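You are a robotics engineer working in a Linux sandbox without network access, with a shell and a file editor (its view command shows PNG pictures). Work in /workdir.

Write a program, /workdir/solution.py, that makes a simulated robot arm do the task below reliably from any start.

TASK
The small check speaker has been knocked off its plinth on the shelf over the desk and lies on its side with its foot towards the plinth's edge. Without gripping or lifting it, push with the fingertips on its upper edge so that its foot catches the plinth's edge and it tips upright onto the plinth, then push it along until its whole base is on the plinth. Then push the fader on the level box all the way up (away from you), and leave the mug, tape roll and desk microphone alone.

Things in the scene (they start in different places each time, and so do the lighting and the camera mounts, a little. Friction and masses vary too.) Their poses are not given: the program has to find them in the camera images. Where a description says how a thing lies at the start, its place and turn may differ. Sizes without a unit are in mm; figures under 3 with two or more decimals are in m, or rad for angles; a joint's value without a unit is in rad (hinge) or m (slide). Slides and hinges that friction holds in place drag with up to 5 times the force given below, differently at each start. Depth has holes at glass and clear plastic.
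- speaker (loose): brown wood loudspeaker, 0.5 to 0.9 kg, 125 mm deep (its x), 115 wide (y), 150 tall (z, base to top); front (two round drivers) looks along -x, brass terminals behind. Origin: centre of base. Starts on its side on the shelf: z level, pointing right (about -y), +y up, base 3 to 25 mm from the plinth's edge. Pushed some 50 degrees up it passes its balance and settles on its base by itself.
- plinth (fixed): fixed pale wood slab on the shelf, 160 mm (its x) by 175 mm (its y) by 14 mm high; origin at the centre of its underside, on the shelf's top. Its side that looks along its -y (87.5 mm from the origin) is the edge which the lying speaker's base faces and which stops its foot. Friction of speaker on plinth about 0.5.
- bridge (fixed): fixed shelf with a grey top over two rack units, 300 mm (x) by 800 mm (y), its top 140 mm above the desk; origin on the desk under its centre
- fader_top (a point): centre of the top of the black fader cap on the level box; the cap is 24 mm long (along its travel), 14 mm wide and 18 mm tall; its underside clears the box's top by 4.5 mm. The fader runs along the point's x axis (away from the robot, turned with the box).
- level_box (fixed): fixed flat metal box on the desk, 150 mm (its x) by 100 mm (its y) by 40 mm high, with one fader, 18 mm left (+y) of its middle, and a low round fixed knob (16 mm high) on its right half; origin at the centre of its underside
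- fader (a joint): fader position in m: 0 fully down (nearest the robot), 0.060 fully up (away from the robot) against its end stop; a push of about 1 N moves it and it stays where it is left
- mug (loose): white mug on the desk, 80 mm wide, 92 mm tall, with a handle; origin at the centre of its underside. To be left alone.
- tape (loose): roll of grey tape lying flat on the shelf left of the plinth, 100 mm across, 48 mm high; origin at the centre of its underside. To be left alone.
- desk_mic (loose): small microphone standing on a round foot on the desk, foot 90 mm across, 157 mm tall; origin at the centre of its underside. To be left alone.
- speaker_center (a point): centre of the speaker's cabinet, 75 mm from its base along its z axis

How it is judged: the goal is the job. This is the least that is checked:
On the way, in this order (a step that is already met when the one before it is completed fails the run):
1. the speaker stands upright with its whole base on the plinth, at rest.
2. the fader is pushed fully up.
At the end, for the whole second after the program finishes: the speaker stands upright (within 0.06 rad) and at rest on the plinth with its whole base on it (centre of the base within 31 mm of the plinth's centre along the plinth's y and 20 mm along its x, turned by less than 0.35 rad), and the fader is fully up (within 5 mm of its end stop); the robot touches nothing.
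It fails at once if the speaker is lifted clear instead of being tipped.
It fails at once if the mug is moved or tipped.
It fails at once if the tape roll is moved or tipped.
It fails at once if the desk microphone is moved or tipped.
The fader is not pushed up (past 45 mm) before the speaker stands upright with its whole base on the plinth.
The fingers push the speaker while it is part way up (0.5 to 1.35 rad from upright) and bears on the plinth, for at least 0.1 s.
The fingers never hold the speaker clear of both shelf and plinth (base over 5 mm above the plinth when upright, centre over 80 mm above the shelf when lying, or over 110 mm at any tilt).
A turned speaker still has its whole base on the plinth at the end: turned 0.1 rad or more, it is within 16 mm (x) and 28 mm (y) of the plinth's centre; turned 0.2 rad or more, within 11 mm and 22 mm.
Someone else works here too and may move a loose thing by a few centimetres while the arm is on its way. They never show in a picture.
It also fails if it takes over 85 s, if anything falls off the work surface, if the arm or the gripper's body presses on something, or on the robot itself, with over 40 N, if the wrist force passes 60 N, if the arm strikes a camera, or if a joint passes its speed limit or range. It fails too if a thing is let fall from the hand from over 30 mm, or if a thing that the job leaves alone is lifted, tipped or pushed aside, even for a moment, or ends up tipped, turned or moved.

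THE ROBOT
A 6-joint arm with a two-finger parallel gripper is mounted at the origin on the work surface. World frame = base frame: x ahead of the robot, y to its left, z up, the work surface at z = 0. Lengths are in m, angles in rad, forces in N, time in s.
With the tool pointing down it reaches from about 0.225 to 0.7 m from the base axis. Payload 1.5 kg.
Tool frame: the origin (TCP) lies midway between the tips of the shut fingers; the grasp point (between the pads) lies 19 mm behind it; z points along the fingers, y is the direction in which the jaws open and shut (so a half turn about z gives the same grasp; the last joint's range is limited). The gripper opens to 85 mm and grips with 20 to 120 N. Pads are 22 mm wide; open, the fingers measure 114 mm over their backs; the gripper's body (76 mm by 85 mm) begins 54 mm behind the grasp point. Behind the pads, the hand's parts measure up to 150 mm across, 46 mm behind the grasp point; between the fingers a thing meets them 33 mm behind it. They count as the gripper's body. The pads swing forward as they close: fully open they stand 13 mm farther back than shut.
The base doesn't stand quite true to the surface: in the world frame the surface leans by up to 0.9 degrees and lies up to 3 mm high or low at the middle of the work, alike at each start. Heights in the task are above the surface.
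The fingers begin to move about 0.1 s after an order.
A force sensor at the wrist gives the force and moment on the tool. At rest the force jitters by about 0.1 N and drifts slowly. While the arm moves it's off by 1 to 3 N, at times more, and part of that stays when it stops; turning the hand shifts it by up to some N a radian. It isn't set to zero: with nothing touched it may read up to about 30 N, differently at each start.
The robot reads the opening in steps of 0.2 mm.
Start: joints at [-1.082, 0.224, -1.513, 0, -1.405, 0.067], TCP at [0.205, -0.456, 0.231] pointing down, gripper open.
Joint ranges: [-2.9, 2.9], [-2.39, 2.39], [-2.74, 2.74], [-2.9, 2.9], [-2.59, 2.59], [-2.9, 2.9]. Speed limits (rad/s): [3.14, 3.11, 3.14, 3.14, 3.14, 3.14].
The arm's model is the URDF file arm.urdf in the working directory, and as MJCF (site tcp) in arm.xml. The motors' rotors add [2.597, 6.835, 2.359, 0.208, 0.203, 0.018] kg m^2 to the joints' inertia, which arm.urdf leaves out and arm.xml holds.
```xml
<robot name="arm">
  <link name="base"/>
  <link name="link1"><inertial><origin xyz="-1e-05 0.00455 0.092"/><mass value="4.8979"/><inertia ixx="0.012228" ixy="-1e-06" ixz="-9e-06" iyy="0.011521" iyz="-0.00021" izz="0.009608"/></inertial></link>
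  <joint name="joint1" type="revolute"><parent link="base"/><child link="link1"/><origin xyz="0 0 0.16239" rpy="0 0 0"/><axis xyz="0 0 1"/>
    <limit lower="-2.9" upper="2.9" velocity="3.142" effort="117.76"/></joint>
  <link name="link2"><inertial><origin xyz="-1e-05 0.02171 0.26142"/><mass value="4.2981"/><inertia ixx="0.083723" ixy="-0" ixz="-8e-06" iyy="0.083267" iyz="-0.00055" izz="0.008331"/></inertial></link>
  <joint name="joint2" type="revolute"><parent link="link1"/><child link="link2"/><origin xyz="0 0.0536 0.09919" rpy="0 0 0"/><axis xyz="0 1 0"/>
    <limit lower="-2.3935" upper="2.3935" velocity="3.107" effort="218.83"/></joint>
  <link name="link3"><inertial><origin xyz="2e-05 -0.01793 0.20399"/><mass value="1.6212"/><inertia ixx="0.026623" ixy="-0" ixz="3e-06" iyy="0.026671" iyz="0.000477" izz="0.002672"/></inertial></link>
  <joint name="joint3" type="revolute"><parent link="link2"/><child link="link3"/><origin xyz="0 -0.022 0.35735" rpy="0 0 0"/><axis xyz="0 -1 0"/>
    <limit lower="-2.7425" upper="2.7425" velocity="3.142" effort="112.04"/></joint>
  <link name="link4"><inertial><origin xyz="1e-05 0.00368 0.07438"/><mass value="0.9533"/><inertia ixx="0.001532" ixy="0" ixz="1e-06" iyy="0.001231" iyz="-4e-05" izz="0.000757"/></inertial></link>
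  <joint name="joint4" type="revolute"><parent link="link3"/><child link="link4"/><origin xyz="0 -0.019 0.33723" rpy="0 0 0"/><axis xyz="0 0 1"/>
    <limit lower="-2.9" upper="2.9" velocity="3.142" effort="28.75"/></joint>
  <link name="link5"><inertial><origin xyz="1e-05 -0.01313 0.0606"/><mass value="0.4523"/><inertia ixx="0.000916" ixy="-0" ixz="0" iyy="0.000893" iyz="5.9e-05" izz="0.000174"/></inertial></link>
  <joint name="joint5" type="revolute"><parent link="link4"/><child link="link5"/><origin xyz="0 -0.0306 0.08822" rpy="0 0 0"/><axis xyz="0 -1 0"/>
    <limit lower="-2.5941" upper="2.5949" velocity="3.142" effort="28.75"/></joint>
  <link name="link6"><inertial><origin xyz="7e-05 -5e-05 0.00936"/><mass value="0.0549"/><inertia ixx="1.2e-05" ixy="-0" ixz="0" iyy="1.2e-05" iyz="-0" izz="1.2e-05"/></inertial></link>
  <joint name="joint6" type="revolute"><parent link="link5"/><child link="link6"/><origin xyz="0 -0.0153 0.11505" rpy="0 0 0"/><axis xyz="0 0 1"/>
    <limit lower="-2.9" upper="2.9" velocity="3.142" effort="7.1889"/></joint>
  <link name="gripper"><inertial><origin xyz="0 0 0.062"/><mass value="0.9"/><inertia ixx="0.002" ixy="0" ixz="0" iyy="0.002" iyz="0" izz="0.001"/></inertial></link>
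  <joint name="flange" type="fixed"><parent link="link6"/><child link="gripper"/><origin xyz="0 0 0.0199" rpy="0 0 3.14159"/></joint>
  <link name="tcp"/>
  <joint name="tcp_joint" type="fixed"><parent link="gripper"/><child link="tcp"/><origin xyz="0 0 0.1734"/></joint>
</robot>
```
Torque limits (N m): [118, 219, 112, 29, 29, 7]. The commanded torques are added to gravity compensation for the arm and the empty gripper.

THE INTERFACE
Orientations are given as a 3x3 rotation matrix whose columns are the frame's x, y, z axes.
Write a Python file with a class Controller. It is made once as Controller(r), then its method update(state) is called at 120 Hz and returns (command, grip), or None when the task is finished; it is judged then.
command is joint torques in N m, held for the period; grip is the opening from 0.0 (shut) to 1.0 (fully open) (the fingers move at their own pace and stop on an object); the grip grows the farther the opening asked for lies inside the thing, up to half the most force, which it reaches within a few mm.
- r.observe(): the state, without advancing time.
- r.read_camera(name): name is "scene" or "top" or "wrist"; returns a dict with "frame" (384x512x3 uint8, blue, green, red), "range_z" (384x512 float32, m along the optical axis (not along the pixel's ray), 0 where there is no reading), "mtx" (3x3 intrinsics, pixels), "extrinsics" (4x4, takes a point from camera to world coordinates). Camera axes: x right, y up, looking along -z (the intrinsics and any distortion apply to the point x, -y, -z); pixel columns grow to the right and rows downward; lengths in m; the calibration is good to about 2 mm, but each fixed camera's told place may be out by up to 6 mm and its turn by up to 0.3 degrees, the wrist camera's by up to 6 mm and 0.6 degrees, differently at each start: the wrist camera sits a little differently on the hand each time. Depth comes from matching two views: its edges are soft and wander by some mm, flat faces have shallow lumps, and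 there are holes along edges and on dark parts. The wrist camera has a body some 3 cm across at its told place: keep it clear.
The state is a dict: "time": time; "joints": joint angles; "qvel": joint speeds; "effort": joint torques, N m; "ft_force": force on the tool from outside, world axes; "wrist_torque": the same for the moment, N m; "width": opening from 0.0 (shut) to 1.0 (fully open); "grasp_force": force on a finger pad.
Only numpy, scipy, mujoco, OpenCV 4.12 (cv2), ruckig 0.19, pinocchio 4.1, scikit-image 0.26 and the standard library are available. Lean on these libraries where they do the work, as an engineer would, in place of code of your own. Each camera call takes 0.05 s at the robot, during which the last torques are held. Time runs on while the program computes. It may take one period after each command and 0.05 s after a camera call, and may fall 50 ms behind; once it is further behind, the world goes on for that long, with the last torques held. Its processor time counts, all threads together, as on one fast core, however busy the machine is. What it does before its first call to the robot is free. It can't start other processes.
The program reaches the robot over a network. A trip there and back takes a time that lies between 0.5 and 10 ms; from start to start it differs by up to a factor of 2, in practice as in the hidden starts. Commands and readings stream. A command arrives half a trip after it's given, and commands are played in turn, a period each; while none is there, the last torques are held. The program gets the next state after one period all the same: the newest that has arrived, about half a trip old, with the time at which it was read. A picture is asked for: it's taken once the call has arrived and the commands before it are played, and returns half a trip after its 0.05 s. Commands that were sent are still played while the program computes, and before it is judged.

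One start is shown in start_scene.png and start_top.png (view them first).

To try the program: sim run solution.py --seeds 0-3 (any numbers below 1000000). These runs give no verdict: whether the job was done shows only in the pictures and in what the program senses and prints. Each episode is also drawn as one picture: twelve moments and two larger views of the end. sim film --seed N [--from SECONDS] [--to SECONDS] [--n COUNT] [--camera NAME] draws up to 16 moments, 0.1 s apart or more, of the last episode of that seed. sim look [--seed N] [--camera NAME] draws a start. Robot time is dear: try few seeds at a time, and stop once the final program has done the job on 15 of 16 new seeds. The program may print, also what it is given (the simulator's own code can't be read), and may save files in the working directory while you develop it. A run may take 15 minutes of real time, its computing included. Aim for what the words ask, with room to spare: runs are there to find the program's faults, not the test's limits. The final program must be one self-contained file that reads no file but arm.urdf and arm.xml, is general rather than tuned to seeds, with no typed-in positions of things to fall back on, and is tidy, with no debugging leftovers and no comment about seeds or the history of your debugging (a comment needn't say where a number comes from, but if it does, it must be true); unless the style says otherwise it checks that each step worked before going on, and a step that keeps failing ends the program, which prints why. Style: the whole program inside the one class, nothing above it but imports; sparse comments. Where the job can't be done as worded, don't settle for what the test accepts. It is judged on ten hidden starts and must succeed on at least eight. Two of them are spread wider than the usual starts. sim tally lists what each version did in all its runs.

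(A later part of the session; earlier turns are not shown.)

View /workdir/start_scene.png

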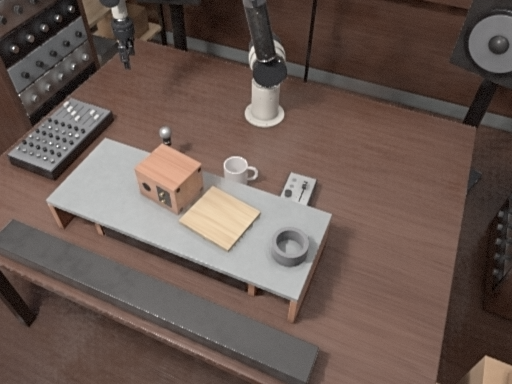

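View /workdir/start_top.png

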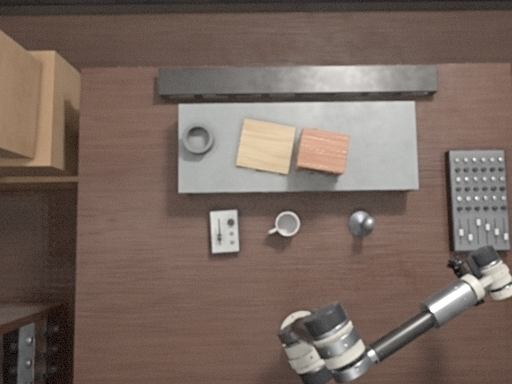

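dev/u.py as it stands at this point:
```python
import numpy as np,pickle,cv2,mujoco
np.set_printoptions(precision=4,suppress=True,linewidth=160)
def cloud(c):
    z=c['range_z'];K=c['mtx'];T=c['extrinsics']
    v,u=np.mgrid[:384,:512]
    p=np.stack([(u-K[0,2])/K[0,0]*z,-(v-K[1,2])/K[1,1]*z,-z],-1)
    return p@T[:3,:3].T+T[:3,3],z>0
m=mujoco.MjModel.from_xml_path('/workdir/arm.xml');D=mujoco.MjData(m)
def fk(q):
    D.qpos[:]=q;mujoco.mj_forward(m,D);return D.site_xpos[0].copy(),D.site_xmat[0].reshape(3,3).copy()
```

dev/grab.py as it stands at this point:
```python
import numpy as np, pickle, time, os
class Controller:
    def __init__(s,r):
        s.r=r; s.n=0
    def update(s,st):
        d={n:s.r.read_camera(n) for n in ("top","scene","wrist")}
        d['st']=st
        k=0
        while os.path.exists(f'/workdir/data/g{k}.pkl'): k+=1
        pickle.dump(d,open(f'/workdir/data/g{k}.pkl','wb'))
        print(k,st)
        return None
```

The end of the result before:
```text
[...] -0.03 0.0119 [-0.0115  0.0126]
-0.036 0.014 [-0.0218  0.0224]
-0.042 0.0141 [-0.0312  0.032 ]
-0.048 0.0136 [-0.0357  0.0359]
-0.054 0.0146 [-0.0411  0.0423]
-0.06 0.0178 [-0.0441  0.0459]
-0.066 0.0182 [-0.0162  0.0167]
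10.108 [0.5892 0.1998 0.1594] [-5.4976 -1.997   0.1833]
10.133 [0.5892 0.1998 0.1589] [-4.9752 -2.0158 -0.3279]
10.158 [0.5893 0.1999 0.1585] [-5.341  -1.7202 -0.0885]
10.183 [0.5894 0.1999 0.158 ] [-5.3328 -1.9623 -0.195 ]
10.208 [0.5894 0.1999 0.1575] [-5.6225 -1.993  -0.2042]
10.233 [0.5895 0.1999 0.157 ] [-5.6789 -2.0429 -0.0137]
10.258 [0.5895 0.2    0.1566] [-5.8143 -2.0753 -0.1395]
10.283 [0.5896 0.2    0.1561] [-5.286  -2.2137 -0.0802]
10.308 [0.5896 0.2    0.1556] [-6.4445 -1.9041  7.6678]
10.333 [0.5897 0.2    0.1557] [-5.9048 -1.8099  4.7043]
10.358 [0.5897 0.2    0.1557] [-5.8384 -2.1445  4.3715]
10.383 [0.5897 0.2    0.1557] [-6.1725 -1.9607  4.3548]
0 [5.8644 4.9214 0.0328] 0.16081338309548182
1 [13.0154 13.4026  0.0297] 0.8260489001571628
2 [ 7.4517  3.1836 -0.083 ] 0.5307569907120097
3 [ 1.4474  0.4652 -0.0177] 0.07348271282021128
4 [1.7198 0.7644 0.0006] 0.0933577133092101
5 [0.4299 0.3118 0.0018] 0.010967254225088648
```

```bash
cd /workdir; cat > solution.py <<'E'
from types import SimpleNamespace

import cv2
import mujoco
import numpy as np
from scipy.spatial.transform import Rotation


class Controller:
    """Tips the speaker onto its plinth, slides it to the middle, then pushes the fader up.

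    The job is a generator that advances the joint reference by one period per yield.
    """

    DT = 1 / 120
    UP = np.array([0.0, 0.0, 1.0])

    DEPTH, WIDTH, HEIGHT = 0.125, 0.115, 0.150
    SHELF_HEIGHT = 0.140
    PLINTH_SIZE, PLINTH_HEIGHT = (0.160, 0.175), 0.014
    BOX_SIZE, BOX_HEIGHT = (0.150, 0.100), 0.040
    CAP_SIZE, CAP_HEIGHT, FADER_TRAVEL = (0.024, 0.014), 0.0225, 0.060

    # Points of the hand in the tool frame.
    PAD_HALF_WIDTH = 0.011
    OPEN_TIP_Z = -0.013
    OPEN_TIP_SEEN_Z = -0.017

    BANDWIDTH = 22.0
    COULOMB = np.array([5.5, 11.5, 6.8, 1.35, 1.6, 0.42])
    VISCOUS = np.array([4.5, 12.0, 3.2, 0.45, 0.7, 0.3])
    TORQUE_LIMIT = np.array([80.0, 120.0, 70.0, 18.0, 18.0, 4.0])
    ELBOW_DOWN_SEED = np.array([0.0, 0.3, -1.5, 0.0, -1.2, 0.0])

    def __init__(self, r):
        self.r = r
        self.model = mujoco.MjModel.from_xml_path("arm.xml")
        self.model.opt.gravity[:] = 0
        self.data = mujoco.MjData(self.model)
        self.state = r.observe()
        self.q = np.array(self.state["joints"])
        self.last_q = self.q.copy()
        self.last_v = np.zeros(6)
        self.integral = np.zeros(6)
        self.friction = self.COULOMB.copy()
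        self.force = np.array(self.state["ft_force"])
        self.force_zero = self.force.copy()
        self.grip = 1.0
        self.camera_error = np.zeros(3)
        self.camera_pose = None
        self.plinth = None
        self.job = self.run()

    def update(self, state):
        self.state = state
        self.force += 0.3 * (state["ft_force"] - self.force)
        try:
            next(self.job)
        except StopIteration:
            return None
        except RuntimeError as why:
            print(f"Stopped: {why}")
            return None
        return self.torque(), self.grip

    # ---- The job ----

    def run(self):
        yield from self.calibrate_wrist_camera()
        box = yield from self.survey("level box", self.BOX_HEIGHT, self.BOX_SIZE)
        yield from self.place_speaker()
        yield from self.raise_fader(box)
        yield from self.place_speaker()
        print("Done: the speaker stands on the plinth and the fader is up.")

    def place_speaker(self):
        tips = slides = 0
        while True:
            lying, upright = yield from self.inspect_speaker()
            if upright:
                x, y, _ = self.plinth.axes.T @ (upright.centre - self.plinth.centre)
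                turn = upright.yaw - self.plinth.yaw
                print(f"Speaker upright at x {x * 1e3:.0f} mm, y {y * 1e3:.0f} mm, turned {turn:.2f} rad")
                if abs(x) < 0.010 and abs(y) < 0.018 and abs(turn) < 0.07:
                    return
                slides += 1
                if slides > 4:
                    raise RuntimeError("the speaker would not slide to the middle of the plinth")
                yield from self.slide_speaker(upright, x, y)
                continue
            tips += 1
            if tips > 4:
                raise RuntimeError("the speaker would not tip upright")
            if lying:
                yield from self.tip_speaker(lying)
            else:
                raise RuntimeError("the speaker is seen neither lying nor upright")

    def inspect_speaker(self):
        """Looks down on plinth and speaker; gives the speaker's upper face as (lying, upright)."""
        side, top = (self.DEPTH, self.HEIGHT), (self.DEPTH, self.WIDTH)
        if self.plinth is None:
            yield from self.find_plinth()
        plinth = self.plinth
        yield from self.look_at(plinth.centre + plinth.axes @ [0, -0.07, 0.06], plinth.yaw, 0.43)
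        cloud = yield from self.picture("wrist")
        level = plinth.centre[2]
        lying = self.find_face(cloud, level - self.PLINTH_HEIGHT + self.WIDTH, side, plinth.yaw)
        upright = self.find_face(cloud, level + self.HEIGHT, top, plinth.yaw)
        return lying, upright

    def find_plinth(self):
        for distance in (0.43, 0.46, 0.49):
            speaker = yield from self.survey(
                "lying speaker", self.SHELF_HEIGHT + self.WIDTH, (self.DEPTH, self.HEIGHT))
            yield from self.look_at(speaker.centre + speaker.axes @ [0, 0.11, -0.05], speaker.yaw, distance)
            cloud = yield from self.picture("wrist")
            heights = cloud[..., 2]
            shelf = np.median(heights[abs(heights - self.SHELF_HEIGHT) < 0.012])
            self.plinth = self.find_face(
                cloud, shelf + self.PLINTH_HEIGHT, self.PLINTH_SIZE, speaker.yaw, band=0.006)
            if self.plinth:
                return
        raise RuntimeError("the plinth was not found")

    def tip_speaker(self, speaker):
        """Pushes the speaker's foot against the plinth, then follows the arc of its upper edge."""
        below_edge, standoff = 0.017, 0.040
        across, along, up = self.plinth.axes.T
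        edge = self.plinth.centre - along * self.PLINTH_SIZE[1] / 2
        touch = speaker.centre - speaker.axes[:, 1] * self.HEIGHT / 2 - up * below_edge
        pivot = edge + across * (across @ (speaker.centre - edge))
        rise = up @ (touch - pivot)

        def arc(angle):
            # The foot slips down the plinth's edge until friction holds it, near 60 degrees.
            slip = self.PLINTH_HEIGHT * (1 / np.cos(min(angle, np.radians(60))) - 1)
            c, s = np.cos(angle), np.sin(angle)
            return pivot + self.HEIGHT * (s * up - c * along) + (rise - slip) * (c * up + s * along)

        end_angle = np.radians(78)
        start = touch - along * standoff
        hover = start + up * 0.07
        R = self.push_orientation(0.3, [hover, start, arc(0.7), arc(end_angle) + up * 0.03])
        tip = R @ [self.PAD_HALF_WIDTH, 0, 0]

        before = yield from self.spot(speaker)
        self.grip = 0.0
        yield from self.transfer(hover - tip, R)
        yield from self.tare()
        blocked = yield from self.move(start - tip, 0.08, max_force=8)
        after = yield from self.spot(speaker)
        if blocked or (before and (not after or np.linalg.norm(after.centre - before.centre) > 0.010)):
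            print("The speaker has been moved; looking again")
            yield from self.move(hover - tip, 0.12)
            return

        yield from self.tare()
        yield from self.move(touch - along * 0.006 - tip, 0.06, max_force=12)
        yield from self.move(arc(0) + along * 0.002 - tip, 0.025, max_force=12)
        relief = 0.0
        for u in self.ramp(5.0):
            point = arc(u * end_angle)
            outward = (point - pivot) / np.linalg.norm(point - pivot)
            relief += 0.002 * self.DT * max(0.0, self.contact_force() @ outward - 12)
            self.q = self.ik(point + relief * outward - tip, R, self.q)
            yield
            if np.linalg.norm(self.contact_force()) > 30:
                print("The speaker jammed while tipping")
                break
        yield from self.wait(0.5)
        yield from self.move(self.fk(self.q)[0] + up * 0.03 - along * 0.01, 0.1)

    def slide_speaker(self, speaker, x, y):
        """Pushes a side with both open fingers, which squares the speaker up and can steer it."""
        side = 1.0 if y < 0 else -1.0
        run = np.clip(abs(x) / 0.45, abs(y), abs(y) + 0.014)
        drift = -np.clip(x, -0.55 * run, 0.55 * run)
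        across, along, up = self.plinth.axes.T
        ahead = side * along
        touch = speaker.centre - ahead * self.WIDTH / 2 + up * (0.055 - self.HEIGHT)
        start = touch - ahead * 0.025
        hover = start + up * 0.13 - ahead * 0.02
        goal = touch + ahead * run + across * drift
        R = self.push_orientation(side * 0.55, [hover, start, goal])
        tip = R @ [side * self.PAD_HALF_WIDTH, 0, self.OPEN_TIP_Z]

        self.grip = 1.0
        yield from self.transfer(hover - tip, R)
        yield from self.tare()
        if not (yield from self.move(start - tip, 0.12, max_force=8)):
            yield from self.tare()
            yield from self.move(touch - tip, 0.04, max_force=20)
            yield from self.move(goal - tip, 0.03, max_force=20)
            yield from self.move(self.fk(self.q)[0] - ahead * 0.025, 0.06)
        yield from self.move(self.fk(self.q)[0] + up * 0.14 - ahead * 0.02, 0.15)

    def raise_fader(self, box):
        for attempt in range(4):
            box, cap = yield from self.inspect_fader(box)
            position = box.axes[:, 0] @ (cap.centre - box.centre) + self.FADER_TRAVEL / 2
            print(f"Fader at {position * 1e3:.1f} mm")
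            if position > self.FADER_TRAVEL - 0.0025:
                return
            if attempt < 3:
                yield from self.push_fader(box, cap, self.FADER_TRAVEL - position)
        raise RuntimeError("the fader would not go fully up")

    def inspect_fader(self, box):
        for distance in (0.33, 0.36, 0.30):
            yield from self.look_at(box.centre, box.yaw, distance)
            cloud = yield from self.picture("wrist")
            seen = self.find_face(cloud, box.centre[2], self.BOX_SIZE, box.yaw, band=0.018)
            if seen:
                cap = self.find_face(cloud, seen.centre[2] + self.CAP_HEIGHT, self.CAP_SIZE,
                                     seen.yaw, band=0.003, slack=0.006)
                if cap:
                    return seen, cap
        raise RuntimeError("the fader cap was not found")

    def push_fader(self, box, cap, travel):
        ahead = box.axes[:, 0]
        R = self.hand(box.yaw, 0.3)
        tip = R @ [self.PAD_HALF_WIDTH, 0, 0]
        touch = cap.centre - ahead * self.CAP_SIZE[0] / 2 - self.UP * 0.009
        start = touch - ahead * 0.015
        self.grip = 0.0
        yield from self.transfer(start + self.UP * 0.10 - tip, R)
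        yield from self.tare()
        if not (yield from self.move(start - tip, 0.08, max_force=8)):
            yield from self.tare()
            yield from self.move(touch + ahead * (travel - 0.004) - tip, 0.04, max_force=15)
            yield from self.move(touch + ahead * (travel + 0.008) - tip, 0.01, max_force=10)
            yield from self.move(self.fk(self.q)[0] - ahead * 0.015, 0.05)
        yield from self.move(self.fk(self.q)[0] + self.UP * 0.10, 0.15)

    # ---- Seeing ----

    def picture(self, name):
        """World point of every pixel, NaN where there is no depth."""
        yield from self.wait(0.25 if name == "wrist" else 0.1)
        shot = self.r.read_camera(name)
        depth = shot["range_z"]
        depth = np.where(depth > 0, depth, cv2.medianBlur(depth, 5))
        if name != "wrist":
            depth = cv2.medianBlur(depth, 5)
        depth[depth <= 0] = np.nan
        K, T = shot["mtx"], shot["extrinsics"]
        rows, cols = np.indices(depth.shape)
        rays = np.dstack([(cols - K[0, 2]) / K[0, 0], (K[1, 2] - rows) / K[1, 1], -np.ones(depth.shape)])
        origin = T[:3, 3]
        if name == "wrist":
            p, R = self.fk(self.state["joints"])
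            origin = origin - R @ self.camera_error
            self.camera_pose = (R.T @ (origin - p), R.T @ T[:3, :3])
        cloud = (rays * depth[..., None]) @ T[:3, :3].T + origin
        yield from self.wait(0.05)
        return cloud

    def calibrate_wrist_camera(self):
        """Finds the camera's mounting error from where it sees the open pads."""
        for _ in range(3):
            cloud = yield from self.picture("wrist")
            p, R = self.fk(self.state["joints"])
            cloud = (cloud - p) @ R
            pads = [self.find_pad(cloud, side) for side in (1, -1)]
            if all(pad is not None for pad in pads):
                error = np.mean(pads, axis=0) - [self.PAD_HALF_WIDTH, 0, self.OPEN_TIP_SEEN_Z]
                if np.linalg.norm(error) < 0.015:
                    self.camera_error = error
                    return
        raise RuntimeError("the wrist camera does not see the fingertips where they should be")

    def find_pad(self, cloud, side):
        """The inner tip corner of a pad, on the camera's side, in the tool frame."""
        finger = np.uint8((cloud[..., 2] < 0.02) & (side * cloud[..., 1] > 0.02))
        finger = cv2.morphologyEx(finger, cv2.MORPH_OPEN, np.ones((3, 3)))
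        points = cloud[cv2.erode(finger, np.ones((5, 5))) > 0]
        points = points[points[:, 2] > -0.05]
        if len(points) < 200:
            return None
        points = points[points[:, 2] > np.percentile(points[:, 2], 99) - 0.025]
        x = np.median(points[points[:, 0] > np.percentile(points[:, 0], 85) - 0.001, 0])
        y = np.median(points[points[:, 0] < x - 0.005, 1])
        tip_row = np.argmax(finger.sum(axis=1) >= 8)
        eye = self.camera_pose[0]
        rays = cloud[tip_row][finger[tip_row] > 0] - eye
        return np.array([x, y, eye[2] + (x - eye[0]) * np.median(rays[:, 2] / rays[:, 0])])

    def find_face(self, cloud, level, size, yaw, band=0.008, flatness=0.004, slack=0.012):
        """The level rectangle of this size near this height whose x axis is nearest to yaw."""
        mask = np.uint8(abs(cloud[..., 2] - level) < band)
        mask = cv2.morphologyEx(mask, cv2.MORPH_OPEN, np.ones((3, 3)))
        count, labels, stats, _ = cv2.connectedComponentsWithStats(mask, connectivity=4)
        best = None
        for label in 1 + np.argsort(-stats[1:count, cv2.CC_STAT_AREA])[:8]:
            points = cloud[labels == label]
            height = np.median(points[:, 2])
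            points = points[abs(points[:, 2] - height) < flatness]
            if len(points) < 60:
                continue
            angle = np.radians(cv2.minAreaRect(np.float32(points[:, :2]))[2])
            angle = yaw + (angle - yaw + np.pi / 4) % (np.pi / 2) - np.pi / 4
            axes = Rotation.from_euler("z", angle).as_matrix()
            low, high = np.percentile(points @ axes[:, :2], [0.5, 99.5], axis=0)
            misfit = abs(high - low - size).max()
            if misfit < slack:
                slack = misfit
                centre = axes @ np.append((low + high) / 2, height)
                best = SimpleNamespace(centre=centre, yaw=angle, axes=axes, size=high - low)
        return best

    def find_roughly(self, cloud, level, size, yaw):
        return self.find_face(cloud, level, size, yaw, band=0.02, flatness=0.014, slack=0.025)

    def survey(self, name, level, size):
        for camera in ("top", "top", "scene", "top"):
            cloud = yield from self.picture(camera)
            face = self.find_roughly(cloud, level, size, 0.0)
            if face:
                return face
        raise RuntimeError(f"the {name} was not found")

    def spot(self, speaker):
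        """The lying speaker in the scene camera, which the hand does not hide it from."""
        cloud = yield from self.picture("scene")
        return self.find_roughly(cloud, speaker.centre[2], (self.DEPTH, self.HEIGHT), speaker.yaw)

    def look_at(self, target, yaw, distance):
        """Puts the target in the part of the wrist picture that the open fingers leave free."""
        R = self.hand(yaw, 0.3)
        eye, axes = self.camera_pose
        ray = R @ axes @ [0, np.sin(0.15), -np.cos(0.15)]
        self.grip = 1.0
        yield from self.transfer(target - ray * distance - R @ eye, R)
        yield from self.wait(0.1)

    # ---- Moving ----

    @staticmethod
    def hand(yaw, lean):
        """Tool pointing down and leaning towards the heading yaw, camera ahead."""
        return Rotation.from_euler("xyz", [np.pi, -lean, yaw]).as_matrix()

    def push_orientation(self, lean, points):
        """Tool leaning along the plinth's y, and outwards just enough to reach all the points."""
        for outward in np.arange(0.0, 0.8, 0.1):
            roll = Rotation.from_rotvec(-outward * self.plinth.axes[:, 1]).as_matrix()
            R = roll @ self.hand(self.plinth.yaw + np.pi / 2, lean)
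            if all(self.wrist_reach(p, R) < 0.735 for p in points):
                return R
        raise RuntimeError("the speaker is out of reach")

    @staticmethod
    def wrist_reach(p, R):
        """Distance from the shoulder to the wrist; the straight arm spans 0.78 m."""
        return np.linalg.norm(p - 0.308 * R[:, 2] - [0, 0, 0.262])

    def fk(self, q):
        self.data.qpos[:] = q
        mujoco.mj_kinematics(self.model, self.data)
        return self.data.site_xpos[0].copy(), self.data.site_xmat[0].reshape(3, 3).copy()

    def ik(self, p, R, q):
        q, J = q.copy(), np.zeros((6, 6))
        for _ in range(60):
            at, facing = self.fk(q)
            error = np.r_[p - at, Rotation.from_matrix(R @ facing.T).as_rotvec()]
            if abs(error).max() < 1e-7:
                if np.all(abs(q) < self.model.jnt_range[:, 1] - 0.05):
                    return q
                break
            mujoco.mj_comPos(self.model, self.data)
            mujoco.mj_jacSite(self.model, self.data, J[:3], J[3:], 0)
            step = J.T @ np.linalg.solve(J @ J.T + 1e-6 * np.eye(6), error)
            q += step * min(1.0, 0.3 / abs(step).max())
        raise RuntimeError(f"the arm cannot reach {np.round(p, 3)}")

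    def ramp(self, duration):
        t = np.linspace(0, 1, int(duration / self.DT) + 1)[1:]
        return t ** 3 * (10 - 15 * t + 6 * t * t)

    def wait(self, duration):
        for _ in range(round(duration / self.DT)):
            yield

    def transfer(self, p, R):
        """Joint-space move between poses above everything."""
        seed = self.ELBOW_DOWN_SEED.copy()
        seed[0] = np.arctan2(p[1], p[0])
        start, change = self.q, self.ik(p, R, seed) - self.q
        span = abs(change * [1, 1, 1, 0.7, 0.7, 0.7]).max()
        for u in self.ramp(max(1.3 * span, 1.6 * np.sqrt(span), 0.2)):
            self.q = start + u * change
            yield

    def move(self, p, speed, max_force=np.inf):
        """Straight move at a mean speed; returns True if it stopped on the force limit."""
        start, R = self.fk(self.q)
        for u in self.ramp(max(np.linalg.norm(p - start) / speed, 0.4)):
            self.q = self.ik(start + u * (p - start), R, self.q)
            yield
            if np.linalg.norm(self.contact_force()) > max_force:
                self.last_v[:] = 0
                return True
        return False

    def tare(self):
        yield from self.wait(0.15)
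        self.force_zero = self.force.copy()

    def contact_force(self):
        return self.force - self.force_zero

    def torque(self):
        """Computed torque with PID feedback and friction feed-forward that adapts as joints move."""
        v = (self.q - self.last_q) / self.DT
        a = np.clip((v - self.last_v) / self.DT, -8, 8)
        self.last_q, self.last_v = self.q.copy(), v
        self.data.qpos[:] = self.state["joints"]
        self.data.qvel[:] = v
        mujoco.mj_forward(self.model, self.data)
        M = np.zeros((6, 6))
        mujoco.mj_fullM(self.model, self.data, M)

        w = self.BANDWIDTH
        spring = M @ (w * w * (self.q - 2 * self.DT * v - self.state["joints"]))
        damper = M @ (1.5 * w * (v - self.state["qvel"]))
        direction = np.tanh(v / 0.004)
        self.integral = np.clip(self.integral + 2.5 * self.DT * spring, -2 * self.COULOMB - 3, 2 * self.COULOMB + 3)
        self.friction = np.clip(self.friction + 1.0 * self.DT * (spring + self.integral) * np.tanh(v / 0.1),
                                0.4 * self.COULOMB, 1.8 * self.COULOMB)
        torque = (M @ a + self.data.qfrc_bias + spring + damper + self.integral
                  + self.friction * direction + self.VISCOUS * v)
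        return np.clip(torque, -self.TORQUE_LIMIT, self.TORQUE_LIMIT)
E
cat > dev/mk.py <<'E'
# builds dev/dbg.py = solution + logging (+ optional extra overrides)
import sys
src=open('/workdir/solution.py').read().replace('class Controller:','class Base:')
extra=open(sys.argv[1]).read() if len(sys.argv)>1 else ''
open('/workdir/dev/dbg.py','w').write(src+'''

import pickle
class Controller(Base):
    def __init__(s,r):
        s.log=[];s.pics=[];s.ev=[]
        class W:
            def observe(_): return r.observe()
            def read_camera(_,n):
                c=r.read_camera(n); s.pics.append((n,s.state['time'],c)); return c
        super().__init__(W())
    def where(s):
        g=s.job;n=[]
        while g is not None and g.gi_frame is not None:
            n.append(g.gi_code.co_name);g=g.gi_yieldfrom
        return '/'.join(n[-2:])
    def find_face(s,cloud,level,size,yaw,**k):
        f=super().find_face(cloud,level,size,yaw,**k)
        if f: s.ev.append((round(s.state['time'],1),size,f.centre.round(4),round(f.yaw,3),f.size.round(4)))
        return f
    def update(s,st):
        o=super().update(st)
        s.log.append((s.where(),np.r_[st['time'],s.q,st['joints'],s.contact_force(),s.friction,st['qvel']]))
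        if o is None:
            k='%04d'%(abs(s.pics[0][2]['frame'].astype(int).sum())%10000)
            print('log',k); pickle.dump((s.log,s.pics,s.ev,s.camera_error),open(f'/workdir/data/r{k}.pkl','wb'))
        return o
'''+extra)
E
cat > dev/an.py <<'E'
from u import *
import sys,itertools
for k in sys.argv[1:]:
  if k.startswith('-'): continue
  log,pics,ev,ce=pickle.load(open(f'data/r{k}.pkl','rb'));print('==',k,ce, log[-1][1][16:22])
  for e in ev: print(*e)
  for n,g in itertools.groupby(log,lambda l:l[0]):
    L=np.array([l[1] for l in g])
    if 'wait' in n: continue
    E=np.array([fk(l[1:7])[0]-fk(l[7:13])[0] for l in L])
    print(f'{L[0,0]:5.1f} {n:28s} err max {np.linalg.norm(E,axis=1).max()*1e3:4.1f} end',(E[-1]*1e3).round(1),'F max',np.linalg.norm(L[:,13:16],axis=1).max().round(1),'q',L[-1,1:7].round(2))
    if '-v' in sys.argv and (n.endswith('tip_speaker') or n.endswith('/move') and np.linalg.norm(L[:,13:16],axis=1).max()>3):
      for l,e in list(zip(L,E))[::20]: print('      ',l[0].round(2),fk(l[7:13])[0],(e*1e3).round(1),l[13:16].round(1))
E
python3 dev/mk.py; sim run dev/dbg.py --seeds 0 | tee out.txt; python3 dev/an.py -v $(grep -oP 'log \K\d+' out.txt)
```

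```text
seed 0: ran (38.67 s, 0.31 s of it while the program computed)
  peaks (forces smoothed over 0.04 s; joint_speed as a share of its limit): {'wrist_N': 14.45, 'joint_speed': 0.63}
  printed:
    Speaker upright at x 6 mm, y -56 mm, turned -0.01 rad
    Speaker upright at x -1 mm, y -3 mm, turned -0.00 rad
    Fader at 6.5 mm
    Fader at 60.0 mm
    Speaker upright at x -1 mm, y -3 mm, turned 0.03 rad
    Done: the speaker stands on the plinth and the fader is up.
    log 8957
seed 0 drawn, picture: /workdir/pics/film_15_0.png
1 run
== 8957 [-0.0029  0.0031 -0.0014] [ 6.5394 13.5147  8.0103  1.4299  1.7528  0.4278]
0.8 (0.15, 0.1) [0.3706 0.2557 0.0461] 0.057 [0.1515 0.0999]
1.0 (0.125, 0.15) [0.6203 0.0289 0.2592] 0.056 [0.1262 0.1437]
3.4 (0.16, 0.175) [0.5997 0.2071 0.1564] 0.05 [0.1575 0.1724]
4.1 (0.125, 0.15) [0.6144 0.0315 0.2554] 0.066 [0.122  0.1471]
4.3 (0.125, 0.15) [0.6059 0.0302 0.2599] 0.072 [0.1361 0.1528]
7.5 (0.125, 0.15) [0.6057 0.0299 0.2596] 0.064 [0.1371 0.1528]
17.0 (0.125, 0.115) [0.6084 0.1511 0.3058] 0.041 [0.1219 0.1119]
26.5 (0.125, 0.115) [0.5988 0.2039 0.3065] 0.049 [0.122  0.1116]
28.5 (0.15, 0.1) [0.3618 0.256  0.0434] 0.058 [0.1451 0.0962]
28.5 (0.024, 0.014) [0.3373 0.2726 0.0652] 0.054 [0.0216 0.012 ]
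35.2 (0.15, 0.1) [0.3616 0.2561 0.0434] 0.043 [0.1456 0.0965]
35.2 (0.024, 0.014) [0.3909 0.275  0.0649] 0.058 [0.0216 0.0126]
37.3 (0.125, 0.115) [0.5985 0.2042 0.3065] 0.077 [0.1215 0.1119]
  1.0 look_at/transfer             err max 13.6 end [ 0.1 -0.8  0. ] F max 6.5 q [ 0.39  0.15 -1.05 -0.1  -1.65  0.32]
  3.4 look_at/transfer             err max  1.1 end [-0.6 -0.1  0.3] F max 6.9 q [ 0.4   0.12 -1.07 -0.1  -1.67  0.32]
  4.3 tip_speaker/transfer         err max  5.6 end [-0.1  0.1  0.1] F max 11.2 q [-0.24  0.71 -0.68  0.3  -1.84 -1.79]
  6.4 tip_speaker/move             err max  2.8 end [ 0.   0.1 -0.1] F max 1.2 q [-0.24  0.69 -0.87  0.29 -1.67 -1.84]
  7.7 tip_speaker/move             err max  2.8 end [ 0.   2.8 -0. ] F max 11.6 q [-0.16  0.63 -0.96  0.29 -1.61 -1.77]
       7.65 [ 0.6219 -0.0939  0.2352] [ 0.   0.1 -0.1] [0. 0. 0.]
       7.82 [ 0.6217 -0.0878  0.2349] [-0.1 -0.1  0.2] [ 0.  -0.1 -0.1]
       7.98 [ 0.6209 -0.0722  0.2349] [-0.2  1.7  0.2] [-0.5  0.1  0.1]
       8.15 [ 0.6202 -0.0615  0.2349] [0.  1.3 0.2] [-0.4  0.5  0.1]
       8.32 [ 0.62   -0.0605  0.2349] [0.1 1.  0.2] [-0.2 -0.3  0.1]
       8.48 [ 0.6196 -0.0567  0.235 ] [0.2 0.9 0.1] [-0.3 -0.2  0.3]
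       8.65 [ 0.6196 -0.0512  0.235 ] [-0.6  2.7  0.1] [-0.  -5.4  0. ]
       8.82 [ 0.6186 -0.044   0.235 ] [-0.4  2.4  0.1] [ 0.3 -4.4  0.6]
  8.9 place_speaker/tip_speaker    err max  2.7 end [ 0.2 -0.6 -0.9] F max 14.1 q [ 0.14  0.57 -0.86  0.3  -1.68 -1.44]
       8.89 [ 0.618  -0.0426  0.2352] [ 0.1  2.2 -0. ] [ -2.9 -11.7   3.5]
       9.06 [ 0.6178 -0.0428  0.2351] [0.2 2.5 0.1] [-1.7 -7.1  0.4]
       9.22 [ 0.6178 -0.0427  0.2352] [0.2 2.7 0.6] [-1.9 -9.1  1.5]
       9.39 [ 0.6173 -0.0416  0.2366] [0.7 2.3 0.4] [ -1.8 -11.2   2.2]
       9.56 [ 0.6173 -0.0401  0.239 ] [0.6 2.1 0.1] [ -1.8 -11.6   2.4]
       9.72 [ 0.6172 -0.0382  0.2421] [0.6 2.1 0.3] [ -2.2 -11.8   2.7]
       9.89 [ 0.6171 -0.0354  0.2463] [0.5 2.1 0.6] [ -2.4 -11.5   3.1]
       10.06 [ 0.617  -0.0316  0.2516] [0.5 2.1 0.8] [ -2.1 -10.5   3.3]
       10.22 [ 0.6169 -0.0262  0.2583] [0.3 1.7 0.6] [ -2.7 -11.8   5.1]
       10.39 [ 0.6167 -0.0195  0.2659] [0.2 0.9 0.5] [ -2.5 -12.1   6. ]
       10.56 [ 0.6165 -0.0114  0.2739] [ 0.1 -0.   0.5] [ -2.2 -11.4   7.4]
       10.72 [ 0.6162 -0.002   0.2821] [-0.  -0.9  0.5] [ -2.  -10.4   7.9]
       10.89 [0.6158 0.0085 0.2899] [-0.2 -1.5  0.5] [-2.  -8.9  7.5]
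       11.06 [0.6154 0.0199 0.2971] [-0.3 -1.9  0.5] [-1.2 -6.9  6.7]
       11.22 [0.615  0.0319 0.3034] [-0.5 -2.1  0.6] [-1.3 -4.4  4.6]
       11.39 [0.6144 0.0441 0.3086] [-0.5 -1.9  0.8] [-0.6 -3.1  2.6]
       11.56 [0.6138 0.0563 0.3127] [-0.6 -1.6  0.8] [-0.2 -1.6  0.2]
       11.72 [0.6131 0.0681 0.3159] [-0.5 -1.3  0.5] [ 0.1 -1.5  0.7]
       11.89 [0.6117 0.0793 0.3177] [ 0.4 -1.1  0.2] [ 0.2 -1.4  0.4]
       12.06 [0.6108 0.0895 0.319 ] [ 0.8 -1.1 -0.7] [-0.2 -0.7  0.4]
       12.22 [0.6104 0.0992 0.3198] [ 0.6 -0.8 -1.2] [-0.9 -0.8  3.7]
       12.39 [0.6101 0.1088 0.32  ] [ 0.4  0.2 -1.1] [-1.5 -0.1  4.7]
       12.56 [0.6097 0.1183 0.3197] [ 0.3 -0.1 -1. ] [-1.9  0.9 10.4]
       12.72 [0.6094 0.1265 0.3191] [ 0.3 -0.5 -0.9] [-2.4  1.2 12.6]
       12.89 [0.6091 0.1332 0.3184] [ 0.3 -0.8 -0.7] [-2.8  1.9 12.8]
       13.06 [0.6089 0.1383 0.3178] [ 0.2 -0.9 -0.6] [-2.5  1.6 12.3]
       13.22 [0.6088 0.1421 0.3174] [ 0.2 -1.1 -0.6] [-2.7  1.9 12.2]
       13.39 [0.6086 0.1446 0.3171] [ 0.2 -1.3 -0.7] [-2.7  2.2 11.6]
       13.56 [0.6085 0.1459 0.3169] [ 0.2 -1.3 -0.8] [-2.6  2.2  9.4]
       13.72 [0.6086 0.1457 0.3169] [ 0.2 -0.7 -0.8] [-2.6  2.1 11. ]
 14.4 tip_speaker/move             err max  5.5 end [-0.8  0.3  3. ] F max 14.7 q [ 0.12  0.58 -0.77  0.3  -1.76 -1.44]
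       14.39 [0.6086 0.1453 0.3169] [ 0.1 -0.2 -0.8] [-3.2  2.5 14. ]
       14.56 [0.6095 0.1422 0.3229] [-0.6 -0.9  4.7] [-0.1  0.3 -0.7]
       14.72 [0.6102 0.1356 0.3412] [-1.  -0.2  4.1] [-0.3 -0.5  0.9]
 14.8 look_at/transfer             err max  6.8 end [ 0.1  0.2 -0.1] F max 7.4 q [ 0.4   0.12 -1.07 -0.1  -1.67  0.32]
 17.0 slide_speaker/transfer       err max  3.8 end [-0.1 -0.1  0. ] F max 7.9 q [-0.14  0.62 -0.82  0.55 -1.79 -1.66]
 19.1 slide_speaker/move           err max  3.9 end [0.1 0.7 0.1] F max 1.2 q [-0.11  0.63 -1.1   0.54 -1.51 -1.79]
 20.3 slide_speaker/move           err max  5.2 end [ 0.3 -1.7 -0.7] F max 11.6 q [-0.05  0.56 -0.87  0.56 -1.74 -1.59]
       20.29 [0.6126 0.0654 0.1938] [0.1 0.7 0.1] [0. 0. 0.]
       20.46 [0.6124 0.0693 0.1938] [0.1 0.2 0.2] [-0.  -0.2 -0.1]
       20.62 [0.6122 0.0805 0.1942] [-0.3  0.2 -0.2] [ 0.4 -0.2 -0.3]
       20.79 [0.6117 0.0896 0.1941] [-0.2  0.3 -0.1] [-0.3  0.  -0.2]
       20.96 [0.6115 0.0913 0.1941] [-0.1 -0.2 -0.1] [-0.1 -0.1 -0.2]
       21.12 [0.6115 0.0918 0.1941] [-0.2  0.  -0.1] [ 0.  -3.1  0.2]
       21.29 [0.6115 0.0937 0.1941] [-0.6  0.7 -0.1] [ 0.7 -4.8 -0. ]
       21.46 [0.6108 0.0986 0.1941] [-0.7  1.  -0.1] [ 0.7 -5.3  0.5]
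       21.62 [0.6097 0.1056 0.1941] [-0.7  1.4 -0.1] [ 1.1 -5.9  1.6]
       21.79 [0.6082 0.114  0.1941] [-0.6  1.8 -0.1] [ 1.4 -6.4  3.5]
       21.96 [0.6067 0.1229 0.194 ] [-0.5  2.2 -0. ] [ 1.5 -7.4  5.1]
       22.12 [0.6053 0.1312 0.1939] [-0.5  2.4  0.1] [ 1.7 -8.7  6.3]
       22.29 [0.6039 0.1381 0.1936] [-0.1  2.2  0.4] [ 1.5 -8.6  6.7]
       22.46 [0.603  0.1427 0.1934] [0.1 2.  0.6] [ 1.7 -7.9  6. ]
       22.62 [0.6026 0.1449 0.1932] [0.2 1.8 0.8] [ 1.4 -8.6  6.3]
       22.79 [0.6025 0.1452 0.1932] [0.2 1.9 0.8] [ 1.7 -7.9  4.9]
       22.96 [0.6024 0.139  0.1928] [0.7 0.1 1.2] [-0.5  0.9 -0. ]
       23.12 [0.6032 0.1245 0.1931] [ 0.7 -0.9  0.9] [-0.3 -0.4  0.2]
       23.29 [0.6036 0.1241 0.1944] [ 0.4 -2.1  0.4] [-0.1  0.5 -0.6]
       23.46 [0.604  0.1212 0.2091] [ 0.1 -1.5  1.7] [-0.1  0.1 -0.7]
       23.62 [0.6044 0.1169 0.2453] [-0.  -2.7  3.7] [ 0.7  0.3 -0.5]
       23.79 [0.6048 0.1113 0.2904] [-0.1 -3.5  3.7] [0.3 0.7 0.9]
       23.96 [0.6047 0.1059 0.3235] [ 0.2 -2.5  2. ] [ 0.8 -0.4  0.6]
       24.12 [0.6046 0.1039 0.3344] [ 0.4 -1.7 -0.4] [0.1 0.1 0.2]
 24.2 look_at/transfer             err max  3.3 end [ 0.1  0.3 -0.2] F max 7.0 q [ 0.4   0.12 -1.07 -0.1  -1.67  0.32]
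 26.5 look_at/transfer             err max  7.8 end [0.3 0.  0.4] F max 7.8 q [ 1.01 -0.26 -2.09 -0.27 -1.15  1.05]
 28.5 push_fader/transfer          err max  3.6 end [ 0.1  0.  -0.8] F max 7.0 q [ 1.   -0.16 -2.16 -0.29 -0.98  1.08]
 29.2 push_fader/move              err max  2.6 end [ 0.1 -0.2 -0. ] F max 1.3 q [ 0.99  0.02 -2.28 -0.38 -0.69  1.21]
 30.6 push_fader/move              err max  5.2 end [-0.4 -0.4  0.5] F max 11.5 q [ 0.87 -0.04 -2.05 -0.27 -0.94  0.96]
       30.62 [0.2998 0.2707 0.0529] [ 0.1 -0.2 -0. ] [0. 0. 0.]
       30.79 [0.3006 0.2702 0.0528] [-0.   0.3  0.1] [-0.3  0.3  0. ]
       30.96 [0.3041 0.2703 0.0529] [0.1 0.4 0. ] [-0.5 -0.2  0.3]
       31.12 [0.3109 0.2713 0.0528] [ 0.8 -0.2  0.1] [-0.3 -0.1 -0.1]
       31.29 [0.3209 0.2717 0.0527] [1.6 0.  0.2] [-2.2  0.7  0.5]
       31.46 [0.333  0.2722 0.0527] [1.8 0.2 0.2] [-2.5 -0.1  1.2]
       31.62 [0.3451 0.2727 0.0527] [1.6 0.4 0.2] [-2.3 -0.3  0.8]
       31.79 [0.355  0.2732 0.0527] [1.2 0.6 0.2] [-1.8 -0.2  0.3]
       31.96 [0.3611 0.2734 0.0527] [0.8 0.7 0.2] [-2.1 -0.2 -0.2]
       32.12 [0.3637 0.2735 0.0528] [0.4 0.7 0.1] [-1.9  0.  -0.5]
       32.29 [0.3638 0.2735 0.0528] [0.4 0.7 0.1] [-1.9 -0.2 -0.7]
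       32.46 [0.3645 0.2735 0.0528] [0.4 0.7 0.1] [-2.2  0.1 -0.9]
       32.62 [0.3664 0.2736 0.0528] [0.4 0.7 0.1] [-2.1 -0.  -0.5]
       32.79 [0.3689 0.2737 0.0528] [0.6 0.8 0.1] [-2.1 -0.5  0.4]
       32.96 [0.3708 0.2739 0.0525] [1.2 0.8 0.5] [-9.8 -2.2  5.3]
       33.12 [0.3655 0.2735 0.053 ] [-0.9  0.7 -0.1] [ 0.3  0.5 -0. ]
       33.29 [0.358  0.2734 0.0531] [-0.9  0.4 -0.2] [-0.   0.4 -0.1]
       33.46 [0.3586 0.2753 0.0581] [-1.5 -1.6  0.6] [-0.   0.5 -1.2]
       33.62 [0.3585 0.2763 0.0898] [-1.4 -2.5  3.8] [ 0.5  0.6 -0.7]
       33.79 [0.3581 0.2752 0.1323] [-1.  -1.4  4.3] [ 0.7 -0.6  0.8]
       33.96 [0.3575 0.2743 0.1518] [-0.4 -0.6  1. ] [ 0.  -0.1  0.9]
 34.0 look_at/transfer             err max  4.1 end [ 0.1 -0.3  0.1] F max 1.5 q [ 1.04 -0.28 -2.11 -0.27 -1.15  1.07]
 35.2 look_at/transfer             err max  7.8 end [-0.1  0.2 -0.3] F max 2.0 q [ 0.4   0.12 -1.07 -0.1  -1.67  0.32]
 37.3                              err max  0.4 end [-0.1  0.2 -0.3] F max 0.2 q [ 0.4   0.12 -1.07 -0.1  -1.67  0.32]
```

View /workdir/pics/film_15_0.png

```bash
cd /workdir; sim film --seed 0 --from 8.8 --to 14.8 --n 16
```

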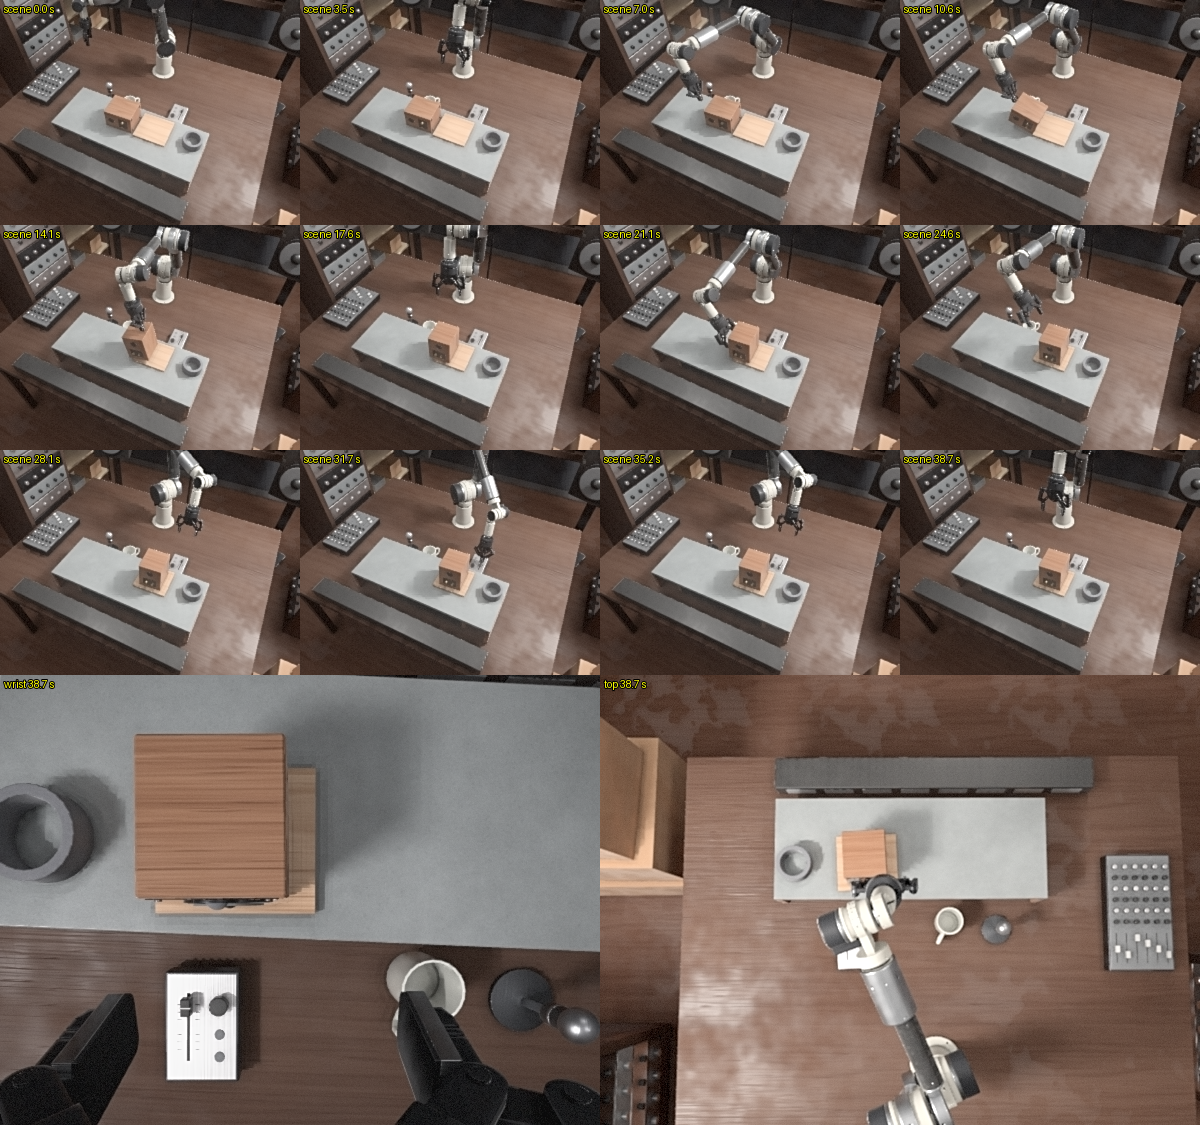

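```text
picture: /workdir/pics/part_0_0.png
```

View /workdir/pics/part_0_0.png

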